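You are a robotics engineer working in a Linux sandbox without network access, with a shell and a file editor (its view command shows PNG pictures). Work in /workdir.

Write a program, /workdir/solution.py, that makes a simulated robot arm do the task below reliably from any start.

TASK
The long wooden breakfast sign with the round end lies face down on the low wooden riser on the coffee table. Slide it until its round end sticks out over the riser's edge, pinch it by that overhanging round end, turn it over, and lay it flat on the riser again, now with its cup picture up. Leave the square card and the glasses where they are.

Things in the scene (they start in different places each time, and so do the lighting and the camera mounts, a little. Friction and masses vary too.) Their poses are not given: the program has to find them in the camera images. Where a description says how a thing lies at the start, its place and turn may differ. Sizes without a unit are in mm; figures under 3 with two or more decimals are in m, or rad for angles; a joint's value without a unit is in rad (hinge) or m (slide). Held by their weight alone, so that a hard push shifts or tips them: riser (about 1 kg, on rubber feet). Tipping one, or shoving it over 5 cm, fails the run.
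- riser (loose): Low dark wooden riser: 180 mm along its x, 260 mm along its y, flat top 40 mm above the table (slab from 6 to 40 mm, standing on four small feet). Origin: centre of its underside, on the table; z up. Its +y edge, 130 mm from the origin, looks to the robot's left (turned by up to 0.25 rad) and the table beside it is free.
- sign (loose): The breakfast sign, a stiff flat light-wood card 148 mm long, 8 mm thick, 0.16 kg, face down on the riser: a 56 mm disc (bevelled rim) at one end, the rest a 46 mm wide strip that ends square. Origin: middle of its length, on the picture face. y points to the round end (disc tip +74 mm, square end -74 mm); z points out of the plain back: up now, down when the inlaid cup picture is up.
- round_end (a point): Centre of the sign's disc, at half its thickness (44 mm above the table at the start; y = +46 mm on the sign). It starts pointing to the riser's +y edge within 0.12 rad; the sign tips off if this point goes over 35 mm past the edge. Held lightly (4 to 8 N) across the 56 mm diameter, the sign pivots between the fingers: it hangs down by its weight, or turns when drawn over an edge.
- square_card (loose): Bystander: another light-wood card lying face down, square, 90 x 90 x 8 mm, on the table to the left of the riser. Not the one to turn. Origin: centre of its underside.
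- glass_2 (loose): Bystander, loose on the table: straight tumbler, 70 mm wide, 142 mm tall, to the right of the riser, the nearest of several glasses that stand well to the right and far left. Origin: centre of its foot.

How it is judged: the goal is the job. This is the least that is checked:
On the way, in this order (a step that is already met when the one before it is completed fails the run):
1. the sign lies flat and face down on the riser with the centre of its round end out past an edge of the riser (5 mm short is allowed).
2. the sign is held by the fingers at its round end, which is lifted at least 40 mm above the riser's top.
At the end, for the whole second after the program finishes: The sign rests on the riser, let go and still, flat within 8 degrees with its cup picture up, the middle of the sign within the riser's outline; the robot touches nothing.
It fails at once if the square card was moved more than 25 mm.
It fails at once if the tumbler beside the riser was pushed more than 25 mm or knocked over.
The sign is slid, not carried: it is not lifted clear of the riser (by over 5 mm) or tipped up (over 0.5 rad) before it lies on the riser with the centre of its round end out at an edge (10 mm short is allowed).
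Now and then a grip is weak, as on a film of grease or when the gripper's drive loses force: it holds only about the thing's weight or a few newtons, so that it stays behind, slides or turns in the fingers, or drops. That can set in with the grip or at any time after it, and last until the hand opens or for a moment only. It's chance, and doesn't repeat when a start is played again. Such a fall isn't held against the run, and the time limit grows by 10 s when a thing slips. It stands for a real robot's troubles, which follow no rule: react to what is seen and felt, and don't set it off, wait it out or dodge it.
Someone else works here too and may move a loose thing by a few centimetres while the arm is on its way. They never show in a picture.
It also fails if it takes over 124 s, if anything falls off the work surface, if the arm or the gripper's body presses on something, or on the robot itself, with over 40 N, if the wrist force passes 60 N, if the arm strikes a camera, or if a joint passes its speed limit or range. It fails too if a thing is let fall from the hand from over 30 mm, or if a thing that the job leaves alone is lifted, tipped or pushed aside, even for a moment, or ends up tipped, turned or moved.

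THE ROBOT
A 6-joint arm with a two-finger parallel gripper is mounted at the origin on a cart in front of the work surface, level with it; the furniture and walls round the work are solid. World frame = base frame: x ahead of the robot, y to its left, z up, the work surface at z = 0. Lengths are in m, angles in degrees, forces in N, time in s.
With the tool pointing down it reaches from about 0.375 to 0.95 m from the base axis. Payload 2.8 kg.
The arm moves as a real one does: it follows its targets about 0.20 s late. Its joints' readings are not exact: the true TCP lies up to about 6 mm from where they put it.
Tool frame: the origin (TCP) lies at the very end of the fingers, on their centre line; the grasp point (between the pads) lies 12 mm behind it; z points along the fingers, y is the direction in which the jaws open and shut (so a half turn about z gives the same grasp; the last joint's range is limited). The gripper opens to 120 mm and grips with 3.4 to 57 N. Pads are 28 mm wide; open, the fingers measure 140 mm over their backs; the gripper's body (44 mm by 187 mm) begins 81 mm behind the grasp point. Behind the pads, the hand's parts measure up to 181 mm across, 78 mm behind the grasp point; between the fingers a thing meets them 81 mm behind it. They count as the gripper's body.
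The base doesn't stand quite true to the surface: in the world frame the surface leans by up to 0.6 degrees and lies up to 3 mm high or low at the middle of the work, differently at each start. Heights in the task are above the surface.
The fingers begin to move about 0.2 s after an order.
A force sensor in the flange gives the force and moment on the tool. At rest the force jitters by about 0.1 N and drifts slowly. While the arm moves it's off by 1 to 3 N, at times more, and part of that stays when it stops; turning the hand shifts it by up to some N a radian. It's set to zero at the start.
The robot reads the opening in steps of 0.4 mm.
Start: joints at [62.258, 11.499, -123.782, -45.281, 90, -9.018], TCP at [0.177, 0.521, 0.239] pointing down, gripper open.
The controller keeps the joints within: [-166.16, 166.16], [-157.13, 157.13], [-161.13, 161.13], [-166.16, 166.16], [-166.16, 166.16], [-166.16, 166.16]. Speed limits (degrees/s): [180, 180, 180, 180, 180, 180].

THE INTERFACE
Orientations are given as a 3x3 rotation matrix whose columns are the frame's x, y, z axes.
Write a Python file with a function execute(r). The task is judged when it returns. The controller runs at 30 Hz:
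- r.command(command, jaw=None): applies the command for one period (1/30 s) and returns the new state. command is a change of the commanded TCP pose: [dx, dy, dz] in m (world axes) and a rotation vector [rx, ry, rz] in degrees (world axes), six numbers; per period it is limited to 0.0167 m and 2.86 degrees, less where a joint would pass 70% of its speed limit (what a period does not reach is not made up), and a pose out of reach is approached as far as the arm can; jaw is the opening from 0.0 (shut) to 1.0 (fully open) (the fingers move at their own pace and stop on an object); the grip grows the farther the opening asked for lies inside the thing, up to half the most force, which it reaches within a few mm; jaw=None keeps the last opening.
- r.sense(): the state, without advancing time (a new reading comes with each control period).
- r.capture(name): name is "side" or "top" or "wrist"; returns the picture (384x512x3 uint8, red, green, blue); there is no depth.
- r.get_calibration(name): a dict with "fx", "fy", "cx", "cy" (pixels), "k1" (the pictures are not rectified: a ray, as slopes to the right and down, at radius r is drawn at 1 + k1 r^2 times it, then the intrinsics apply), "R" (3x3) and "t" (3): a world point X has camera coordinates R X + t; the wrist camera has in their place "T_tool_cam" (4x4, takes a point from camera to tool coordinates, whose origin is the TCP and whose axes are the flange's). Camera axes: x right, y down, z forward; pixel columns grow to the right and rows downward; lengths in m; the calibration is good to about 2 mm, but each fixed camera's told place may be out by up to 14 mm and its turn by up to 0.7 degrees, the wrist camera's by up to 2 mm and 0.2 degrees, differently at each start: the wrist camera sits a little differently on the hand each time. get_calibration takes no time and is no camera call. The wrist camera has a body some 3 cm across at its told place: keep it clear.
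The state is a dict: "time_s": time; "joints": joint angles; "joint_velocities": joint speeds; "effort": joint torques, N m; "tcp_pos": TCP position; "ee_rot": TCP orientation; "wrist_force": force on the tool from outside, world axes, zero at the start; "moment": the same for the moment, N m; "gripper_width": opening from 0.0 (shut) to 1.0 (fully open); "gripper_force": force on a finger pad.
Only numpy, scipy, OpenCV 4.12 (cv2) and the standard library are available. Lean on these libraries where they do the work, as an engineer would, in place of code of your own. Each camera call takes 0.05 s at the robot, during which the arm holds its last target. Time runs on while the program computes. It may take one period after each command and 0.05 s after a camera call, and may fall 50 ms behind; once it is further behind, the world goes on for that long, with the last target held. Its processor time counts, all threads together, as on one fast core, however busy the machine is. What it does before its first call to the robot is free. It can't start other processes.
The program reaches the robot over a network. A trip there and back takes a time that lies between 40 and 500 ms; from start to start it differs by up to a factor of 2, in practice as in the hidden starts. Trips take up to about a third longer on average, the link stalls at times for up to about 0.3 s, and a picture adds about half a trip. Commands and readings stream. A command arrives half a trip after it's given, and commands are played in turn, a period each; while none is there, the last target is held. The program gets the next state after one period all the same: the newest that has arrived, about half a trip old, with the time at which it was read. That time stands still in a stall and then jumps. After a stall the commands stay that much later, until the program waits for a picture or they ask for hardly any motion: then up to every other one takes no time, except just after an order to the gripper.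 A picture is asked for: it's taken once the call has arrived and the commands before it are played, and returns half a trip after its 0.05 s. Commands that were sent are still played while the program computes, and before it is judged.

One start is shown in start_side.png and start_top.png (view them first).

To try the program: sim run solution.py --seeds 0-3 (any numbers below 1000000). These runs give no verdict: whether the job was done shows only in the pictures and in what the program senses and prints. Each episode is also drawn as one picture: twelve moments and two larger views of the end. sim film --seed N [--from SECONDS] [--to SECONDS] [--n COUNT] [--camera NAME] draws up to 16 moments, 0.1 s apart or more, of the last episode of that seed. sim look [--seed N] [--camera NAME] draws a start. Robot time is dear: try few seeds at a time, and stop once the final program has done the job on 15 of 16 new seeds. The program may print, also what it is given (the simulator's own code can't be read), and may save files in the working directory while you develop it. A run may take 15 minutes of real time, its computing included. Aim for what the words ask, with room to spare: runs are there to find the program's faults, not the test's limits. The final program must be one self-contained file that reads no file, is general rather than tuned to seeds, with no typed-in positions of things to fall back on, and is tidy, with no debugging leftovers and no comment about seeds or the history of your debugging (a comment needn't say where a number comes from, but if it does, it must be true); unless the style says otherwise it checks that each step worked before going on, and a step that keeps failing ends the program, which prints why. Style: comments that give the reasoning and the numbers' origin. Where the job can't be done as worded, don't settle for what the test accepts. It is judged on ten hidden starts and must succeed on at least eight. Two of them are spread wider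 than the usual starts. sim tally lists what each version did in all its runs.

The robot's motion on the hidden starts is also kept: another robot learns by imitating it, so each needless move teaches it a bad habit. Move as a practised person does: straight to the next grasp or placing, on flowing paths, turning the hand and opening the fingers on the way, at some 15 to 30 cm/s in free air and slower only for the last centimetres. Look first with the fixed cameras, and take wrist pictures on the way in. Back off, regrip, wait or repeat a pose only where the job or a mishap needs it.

View /workdir/start_side.png

View /workdir/start_top.png

```bash
cd /workdir; ls -la; sim --help; sim run --help; sim look --help; sim film --help; nproc; python3 -V
```

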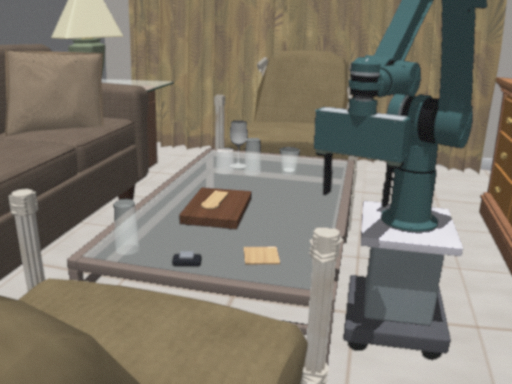

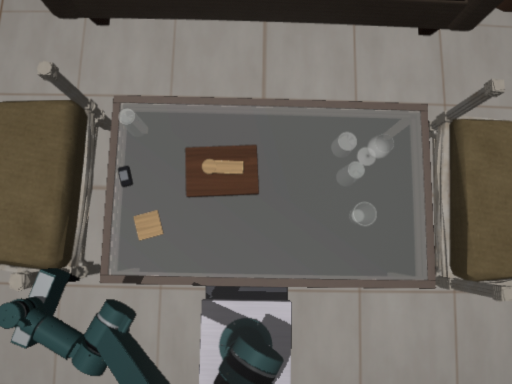

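```text
total 460
drwxr-xr-x  3 agent agent   4096 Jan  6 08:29 .
drwxr-xr-x 23 root  root    4096 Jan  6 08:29 ..
drwxr-xr-x  2 agent agent   4096 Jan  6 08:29 pics
-rw-r--r--  1 agent agent 275783 Jan  1  1970 start_side.png
-rw-r--r--  1 agent agent 179808 Jan  1  1970 start_top.png
usage: sim [-h] {run,look,film,tally} ...

positional arguments:
  {run,look,film,tally}

options:
  -h, --help            show this help message and exit
usage: sim run [-h] [--seeds SEEDS] [--film] program

positional arguments:
  program

options:
  -h, --help     show this help message and exit
  --seeds SEEDS
  --film
usage: sim look [-h] [--seed SEED] [--camera CAMERA]

options:
  -h, --help       show this help message and exit
  --seed SEED
  --camera CAMERA
usage: sim film [-h] [--seed SEED] [--from START] [--to STOP] [--n N]
                [--camera CAMERA]

options:
  -h, --help       show this help message and exit
  --seed SEED
  --from START
  --to STOP
  --n N
  --camera CAMERA
4
Python 3.13.15
```

```bash
cd /workdir; for s in 1 2 3; do sim look --seed $s; done; sim look --seed 1 --camera wrist; ls pics; sim tally
cat > probe.py <<'E'
import numpy as np, cv2, pickle
def execute(r):
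    np.set_printoptions(precision=4,suppress=True)
    s=r.sense(); print(s)
    for n in ("side","top","wrist"):
        print(n,r.get_calibration(n))
        im=r.capture(n); print(r.sense()['time_s'])
        cv2.imwrite(f'/workdir/p_{n}.png',im[...,::-1])
E
sim run probe.py --seeds 0; ls
```

```text
picture: /workdir/pics/look_1.png
picture: /workdir/pics/look_2.png
picture: /workdir/pics/look_3.png
picture: /workdir/pics/look_4.png
look_1.png
look_2.png
look_3.png
look_4.png
no runs yet
seed 0: ran (2.79 s)
  peaks (forces smoothed over 0.04 s; joint_speed as a share of its limit): {'wrist_N': 0.12, 'joint_speed': 0.0}
  printed:
    {'time_s': 0.0, 'joints': array([  62.2551,   11.7797, -123.7979,  -45.0133,   89.9982,   -9.0208]), 'joint_velocities': array([ 0.1493, -0.0458, -0.2708, -0.0165, -0.1441,  0.01  ]), 'effort': array([ -0.1026, -23.3513,  23.6223,  -3.8601,  -0.001 ,   0.0021]), 'tcp_pos': array([0.1758, 0.5194, 0.2348]), 'ee_rot': array([[ 0.321 ,  0.9471, -0.0046],
           [ 0.947 , -0.321 , -0.0087],
           [-0.0097, -0.0015, -1.    ]]), 'wrist_force': array([0., 0., 0.]), 'moment': array([-0.    , -0.0007,  0.0004]), 'gripper_force': 0.0, 'gripper_width': 0.9997834776815455}
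    side {'fx': 492.60442124630805, 'fy': 492.60442124630805, 'cx': 251.37674394212283, 'cy': 187.49163107952745, 'k1': -0.17621678698495785, 'R': array([[-0.9787, -0.2052, -0.0096],
           [-0.0562,  0.3127, -0.9482],
           [ 0.1975, -0.9274, -0.3175]]), 't': array([0.4945, 0.0808, 1.5626])}
    0.3667
    top {'fx': 378.92511207671754, 'fy': 378.92511207671754, 'cx': 254.7123684582364, 'cy': 190.9126675631863, 'k1': -0.05034626390878817, 'R': array([[-0.003 , -1.    , -0.0042],
           [-0.9926,  0.0035, -0.1216],
           [ 0.1216,  0.0038, -0.9926]]), 't': array([0.0075, 0.5345, 1.3138])}
    0.8417
    wrist {'fx': 283.5003011755855, 'fy': 283.5003011755855, 'cx': 255.10703278937302, 'cy': 189.58428619706964, 'k1': -0.03068679723587066, 'T_tool_cam': array([[-0.0002, -0.9617, -0.2741,  0.0779],
           [ 1.    , -0.0001, -0.0007,  0.0034],
           [ 0.0006, -0.2741,  0.9617, -0.1622],
           [ 0.    ,  0.    ,  0.    ,  1.    ]])}
    1.325
1 run
p_side.png
p_top.png
p_wrist.png
pics
probe.py
start_side.png
start_top.png
```

View /workdir/pics/look_1.png

View /workdir/pics/look_2.png

View /workdir/pics/look_3.png

View /workdir/pics/look_4.png

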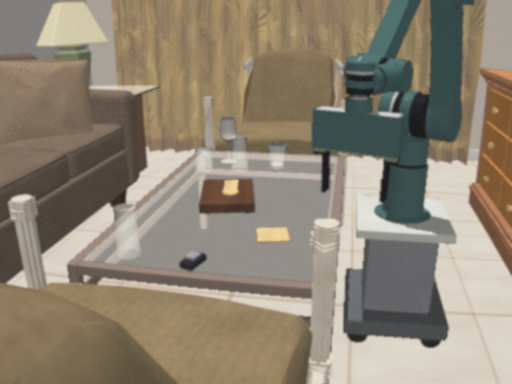

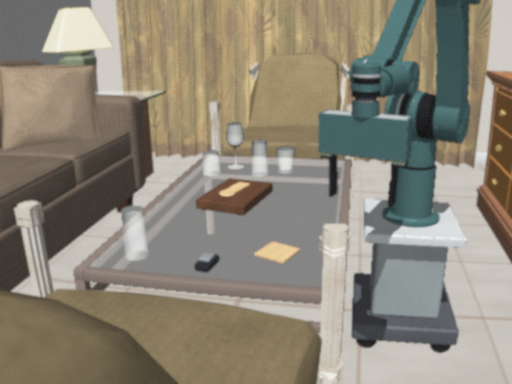

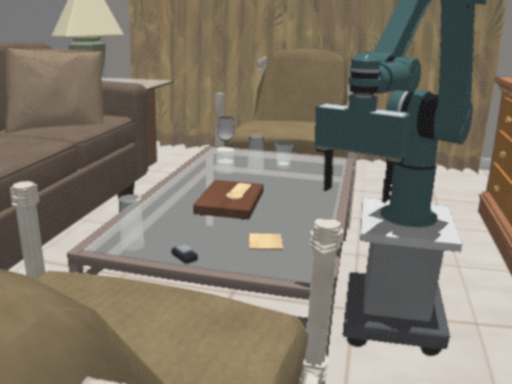

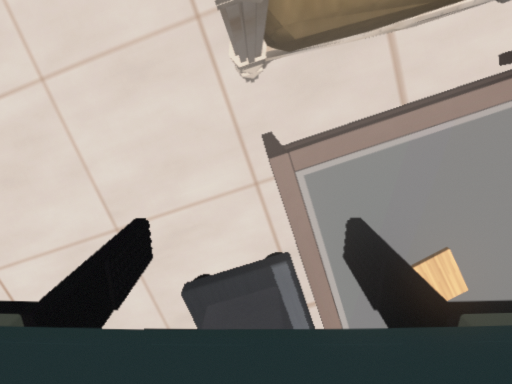

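```bash
cd /workdir; mkdir -p d; cat > lib0.py <<'E'
import numpy as np, cv2, pickle, time
from scipy.spatial.transform import Rotation as Rot
np.set_printoptions(precision=4,suppress=True,linewidth=200)
def rays(cal,px):
    K=np.array([[cal['fx'],0,cal['cx']],[0,cal['fy'],cal['cy']],[0,0,1]])
    u=cv2.undistortPoints(np.float64(px).reshape(-1,1,2),K,np.array([cal['k1'],0,0,0])).reshape(-1,2)
    return np.c_[u,np.ones(len(u))]
def onplane(cal,R,t,px,z):
    d=rays(cal,px)@R; o=-R.T@t
    return o+d*((z-o[2])/d[:,2])[:,None]
def top_find(im,cal):
    f=im.astype(float)+1
    red=(f[...,0]/f[...,2]>1.45)&(f[...,0]/f[...,1]>1.1)
    n,lab,st,ce=cv2.connectedComponentsWithStats(red.astype(np.uint8))
    for i in range(1,n):
        if st[i,4]<2000: continue
        v,u=np.nonzero(lab==i); P=onplane(cal,cal['R'],cal['t'],np.c_[u,v],0.04)[:,:2]
        c,wh,a=cv2.minAreaRect(np.float32(P)); 
        if abs(min(wh)-.18)<.02 and abs(max(wh)-.26)<.02:
            g=im[v,u,1]; m=g>2*np.median(g)+10
            S=onplane(cal,cal['R'],cal['t'],np.c_[u,v][m],0.048)[:,:2]
            w,V=np.linalg.eigh(np.cov(S.T)); d=V[:,1]*np.sign(V[1,1])
            return np.array(c),S.mean(0),d
def down(d):
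    x=np.r_[d,0]; z=np.array([0,0,-1.]); return np.c_[x,np.cross(z,x),z]
class A:
    def __init__(s,r):
        s.r=r; s.s=r.sense(); s.p=s.s['tcp_pos'].copy(); s.R=s.s['ee_rot'].copy(); s.log=[]; s.pics=[]; s.jaw=1.
    def step(s,p,R,jaw=None):
        if jaw is not None: s.jaw=jaw
        s.s=s.r.command(np.r_[p-s.p,Rot.from_matrix(R@s.R.T).as_rotvec(degrees=True)],jaw); s.p=p.copy(); s.R=R.copy()
        s.log.append(dict(s.s,cmd=s.p,jaw=s.jaw))
    def move(s,p,R,T,jaw=None):
        p0,R0=s.p,s.R; R=R0 if R is None else R; rv=Rot.from_matrix(R@R0.T).as_rotvec(); n=int(T*30)
        for i in range(1,n+1):
            u=i/n; u=u**3*(10-15*u+6*u*u); s.step(p0+(p-p0)*u,Rot.from_rotvec(rv*u).as_matrix()@R0,jaw)
    def wait(s,T,jaw=None):
        for i in range(int(T*30)): s.step(s.p,s.R,jaw)
    def pic(s,n):
        t0=s.s['time_s']; im=s.r.capture(n); s.s=s.r.sense(); s.pics.append((n,im,s.r.get_calibration(n),s.s)); print('pic',n,t0,s.s['time_s'],s.s['tcp_pos'],s.s['tcp_pos']-s.p); return im
E
cat lib0.py > e1.py; cat >> e1.py <<'E'
def execute(r):
    a=A(r)
    try:
        im=a.pic('top'); rc,sc,d=top_find(im,r.get_calibration('top')); print(rc,sc,d)
        R=down(d)
        a.move(np.r_[sc,0.19],R,2.5); a.pic('wrist'); a.wait(.5); a.pic('wrist')
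        a.move(np.r_[sc,0.13],R,1); a.wait(.5); a.pic('wrist')
        a.move(np.r_[sc,0.09],R,1,0.7); a.wait(.5); a.pic('wrist')
        a.move(np.r_[sc,0.058],R,1); a.wait(.5); a.pic('wrist')
        f0=a.s['wrist_force'][2]
        for i in range(200):
            a.step(a.p-[0,0,.0002],R)
            if a.s['wrist_force'][2]-f0>3: break
        a.wait(.7); print('touch',a.s['tcp_pos'],a.p,a.s['wrist_force']); a.pic('wrist')
        a.move(a.p+[0,0,.005],R,.5); a.wait(.5); a.pic('wrist')
        for w in [50,48,47,46.5,46,45.5,45,44.5,44,43,42,40,45,46,48]:
            a.wait(.8,w/120); print(w,a.s['gripper_width']*120,a.s['gripper_force'],a.s['wrist_force'])
        a.pic('wrist'); a.pic('side'); a.pic('top')
    finally:
        pickle.dump((a.log,a.pics),open('/workdir/d/e1.pkl','wb'))
E
sim run e1.py --seeds 0
```

```text
seed 0: ran (32.63 s)
  peaks (forces smoothed over 0.04 s; joint_speed as a share of its limit): {'wrist_N': 46.86, 'joint_speed': 0.37}
  printed:
    pic top 0.0 0.3667 [0.1757 0.5194 0.2348] [-0.  0.  0.]
    [ 0.6028 -0.0625] [ 0.6252 -0.0593] [0.1932 0.9812]
    pic wrist 2.85 3.3917 [ 0.614  -0.0425  0.1952] [-0.0112  0.0168  0.0052]
    pic wrist 3.8833 4.4 [ 0.6148 -0.0435  0.1948] [-0.0103  0.0158  0.0048]
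    pic wrist 5.8917 6.425 [ 0.6149 -0.0435  0.1349] [-0.0102  0.0158  0.0049]
    pic wrist 7.9083 8.4083 [ 0.6149 -0.0435  0.0949] [-0.0103  0.0158  0.0049]
    pic wrist 9.9333 10.45 [ 0.6137 -0.0432  0.0622] [-0.0115  0.0161  0.0042]
    touch [ 0.6153 -0.0435  0.04  ] [ 0.6252 -0.0593  0.0318] [-25.418    4.1884  39.4737]
    pic wrist 15.5083 16.0083 [ 0.6153 -0.0435  0.04  ] [-0.0099  0.0158  0.0082]
    pic wrist 17.0083 17.5083 [ 0.6152 -0.0435  0.0401] [-0.01    0.0158  0.0033]
    50 50.45636242504996 8.596807611284873 [-13.0669   2.317   16.9326]
    48 48.213857428381075 10.562379414832321 [-15.2754   2.5919  20.0312]
    47 47.09260493004663 10.842309492218192 [-15.422    3.1987  19.8402]
    46.5 46.71885409726849 13.160297876092955 [-17.5739   4.0636  21.9522]
    46 46.345103264490334 19.600980214308947 [-13.1744   3.523   17.0176]
    45.5 46.345103264490334 28.206495095073123 [-14.5486   3.7928  18.0411]
    45 46.345103264490334 28.206575660353863 [-14.4078   3.8323  18.1961]
    44.5 46.345103264490334 28.206463986756773 [-14.2332   3.682   18.3093]
    44 46.345103264490334 28.20721264380161 [-14.4433   3.6606  18.0775]
    43 46.345103264490334 28.20706792512979 [-14.3191   4.0874  18.0543]
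    42 46.345103264490334 28.2084544745981 [-14.4572   3.5604  18.0375]
    40 46.345103264490334 28.207043331132766 [-14.561    3.651   18.1776]
    45 46.345103264490334 28.2078693820835 [-14.7619   3.5703  18.2673]
    46 46.345103264490334 19.723485011199955 [-13.4045   3.4197  16.9143]
    48 48.213857428381075 4.1976880095899105 [-4.2234  2.061   7.8812]
    pic wrist 29.5 30.0 [ 0.6159 -0.0435  0.04  ] [-0.0093  0.0158  0.0032]
    pic side 30.0 30.6917 [ 0.6159 -0.0434  0.0401] [-0.0093  0.0159  0.0033]
    pic top 30.6917 31.175 [ 0.6159 -0.0434  0.04  ] [-0.0093  0.0159  0.0032]
seed 0 drawn, picture: /workdir/pics/film_2_0.png
1 run
```

```bash
cd /workdir; cat > v.py <<'E'
import pickle,cv2,numpy as np,sys
log,pics=pickle.load(open(sys.argv[1],'rb'))
ims=[p[1][...,::-1] for p in pics]
while len(ims)%3: ims.append(ims[0]*0)
cv2.imwrite('v.png',np.vstack([np.hstack(ims[i:i+3]) for i in range(0,len(ims),3)]))
E
python3 v.py d/e1.pkl; python3 -c "
import pickle,numpy as np
np.set_printoptions(precision=4,suppress=True,linewidth=200)
log,pics=pickle.load(open('d/e1.pkl','rb'))
for l in log[:80:4]+log[330:430:3]: print(round(l['time_s'],2),l['cmd'],l['tcp_pos'],l['wrist_force'])
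"
```

View /workdir/v.png

```text
0.4 [0.1758 0.5193 0.2348] [0.1757 0.5194 0.2348] [-0.3447 -0.429   0.1999]
0.54 [0.177  0.5178 0.2347] [0.1757 0.5194 0.2348] [-0.5608 -0.5826 -0.1799]
0.65 [0.1822 0.5111 0.2342] [0.1757 0.5194 0.2348] [-0.4097 -0.6472 -0.0048]
0.81 [0.1935 0.4965 0.233 ] [0.1757 0.5194 0.2348] [-0.3271 -0.7282 -0.1127]
0.93 [0.2119 0.4728 0.2312] [0.1757 0.5194 0.2348] [-0.3672 -0.4084 -0.4568]
1.07 [0.2376 0.4397 0.2286] [0.1794 0.5186 0.2372] [-1.1692  1.2773 -0.0654]
1.2 [0.2701 0.3979 0.2254] [0.1868 0.5092 0.2376] [ 0.0037  1.635  -0.8328]
1.32 [0.3082 0.3489 0.2216] [0.1994 0.4925 0.2363] [-1.6569  0.768  -0.0256]
1.48 [0.3504 0.2945 0.2174] [0.2204 0.4661 0.2346] [-1.806   1.4547 -0.2976]
1.58 [0.3949 0.2373 0.213 ] [0.2405 0.4412 0.233 ] [-0.5822  2.0343  0.1499]
1.72 [0.4396 0.1797 0.2085] [0.2724 0.4013 0.23  ] [-0.1532  2.6361 -0.6087]
1.87 [0.4825 0.1244 0.2042] [0.3152 0.3477 0.2261] [-0.4594  1.0216 -0.4998]
1.99 [0.5218 0.0738 0.2003] [0.3528 0.2996 0.2225] [-0.5098  1.3184 -0.5553]
2.11 [0.5558 0.03   0.1969] [0.3892 0.2545 0.2226] [0.3504 2.0074 1.5532]
2.25 [ 0.5833 -0.0053  0.1942] [0.4274 0.1975 0.2146] [-0.9555  0.2577  0.6037]
2.4 [ 0.6035 -0.0314  0.1922] [0.4734 0.1394 0.2109] [-0.7458  0.6257 -1.2681]
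2.53 [ 0.6165 -0.0482  0.1909] [0.5122 0.0902 0.208 ] [-3.5294  0.0385  0.2027]
2.67 [ 0.6231 -0.0567  0.1902] [0.5461 0.0468 0.2057] [-0.6448  0.599  -0.4772]
2.8 [ 0.6251 -0.0592  0.19  ] [0.5722 0.0116 0.2025] [ 0.1921 -0.3346 -1.4051]
3.45 [ 0.6252 -0.0593  0.19  ] [ 0.6143 -0.0428  0.1951] [-1.7966  0.5853  0.0045]
13.98 [ 0.6252 -0.0593  0.0368] [ 0.615  -0.0435  0.0448] [-1.6271  0.8256  0.9375]
14.07 [ 0.6252 -0.0593  0.0362] [ 0.615  -0.0435  0.0442] [-1.0765  0.8262  0.2594]
14.18 [ 0.6252 -0.0593  0.0356] [ 0.6148 -0.0435  0.0436] [-1.2601  0.8103  0.513 ]
14.28 [ 0.6252 -0.0593  0.035 ] [ 0.6147 -0.0434  0.0429] [-1.197   0.3738  0.3753]
14.38 [ 0.6252 -0.0593  0.0344] [ 0.6146 -0.0434  0.0422] [-1.1438  0.0004  0.2218]
14.48 [ 0.6252 -0.0593  0.0338] [ 0.6149 -0.0435  0.0417] [-0.9314  0.0953  0.39  ]
14.58 [ 0.6252 -0.0593  0.0332] [ 0.6152 -0.0435  0.0413] [-0.8885  0.3525 -0.2985]
14.68 [ 0.6252 -0.0593  0.0326] [ 0.615  -0.0435  0.0406] [-1.0268  0.6321 -0.4222]
14.78 [ 0.6252 -0.0593  0.032 ] [ 0.615  -0.0435  0.0401] [-2.8164  0.8407  3.0404]
14.87 [ 0.6252 -0.0593  0.0318] [ 0.615  -0.0435  0.0401] [-6.8194  1.5804  9.9828]
14.97 [ 0.6252 -0.0593  0.0318] [ 0.6151 -0.0435  0.04  ] [-11.1216   2.3632  17.3192]
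15.08 [ 0.6252 -0.0593  0.0318] [ 0.6152 -0.0435  0.0401] [-16.0245   3.3156  24.9091]
15.16 [ 0.6252 -0.0593  0.0318] [ 0.6152 -0.0435  0.04  ] [-19.2753   3.4824  29.7963]
15.28 [ 0.6252 -0.0593  0.0318] [ 0.6153 -0.0435  0.04  ] [-23.1959   3.9608  36.8337]
15.38 [ 0.6252 -0.0593  0.0318] [ 0.6153 -0.0435  0.04  ] [-24.6926   4.2496  38.803 ]
15.47 [ 0.6252 -0.0593  0.0318] [ 0.6153 -0.0435  0.04  ] [-25.258    4.2335  39.2946]
16.04 [ 0.6252 -0.0593  0.0319] [ 0.6153 -0.0435  0.04  ] [-25.5226   4.1172  39.8168]
16.17 [ 0.6252 -0.0593  0.0328] [ 0.6153 -0.0435  0.04  ] [-25.4177   4.3444  39.9005]
16.27 [ 0.6252 -0.0593  0.0346] [ 0.6153 -0.0435  0.04  ] [-25.5151   4.0615  39.9901]
16.34 [ 0.6252 -0.0593  0.0362] [ 0.6153 -0.0435  0.04  ] [-25.4268   4.2848  39.6394]
16.4 [ 0.6252 -0.0593  0.0368] [ 0.6153 -0.0435  0.04  ] [-25.6989   4.2857  39.7089]
16.56 [ 0.6252 -0.0593  0.0368] [ 0.6153 -0.0435  0.04  ] [-25.5996   4.2699  39.7586]
16.66 [ 0.6252 -0.0593  0.0368] [ 0.6153 -0.0435  0.04  ] [-25.4577   4.3482  39.8716]
16.77 [ 0.6252 -0.0593  0.0368] [ 0.6153 -0.0435  0.04  ] [-25.5006   4.426   39.9008]
16.87 [ 0.6252 -0.0593  0.0368] [ 0.6152 -0.0435  0.04  ] [-22.8209   4.1068  34.1843]
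16.98 [ 0.6252 -0.0593  0.0368] [ 0.6152 -0.0435  0.0401] [-18.9723   3.0499  26.7247]
17.57 [ 0.6252 -0.0593  0.0368] [ 0.6151 -0.0435  0.0401] [-16.3664   2.4867  23.1566]
17.68 [ 0.6252 -0.0593  0.0368] [ 0.6152 -0.0435  0.0401] [-16.0922   2.464   22.934 ]
17.77 [ 0.6252 -0.0593  0.0368] [ 0.6152 -0.0435  0.0401] [-15.9101   2.7207  23.1126]
17.85 [ 0.6252 -0.0593  0.0368] [ 0.6152 -0.0435  0.0401] [-16.2735   2.7709  22.6207]
17.97 [ 0.6252 -0.0593  0.0368] [ 0.6151 -0.0435  0.0401] [-16.2931   2.4183  22.9918]
18.07 [ 0.6252 -0.0593  0.0368] [ 0.6144 -0.0432  0.0399] [-22.6655   4.9888  30.4275]
18.18 [ 0.6252 -0.0593  0.0368] [ 0.6152 -0.0434  0.0399] [-15.5732   3.7688  20.4626]
18.27 [ 0.6252 -0.0593  0.0368] [ 0.6154 -0.0433  0.0399] [-13.509    3.2694  17.3655]
```

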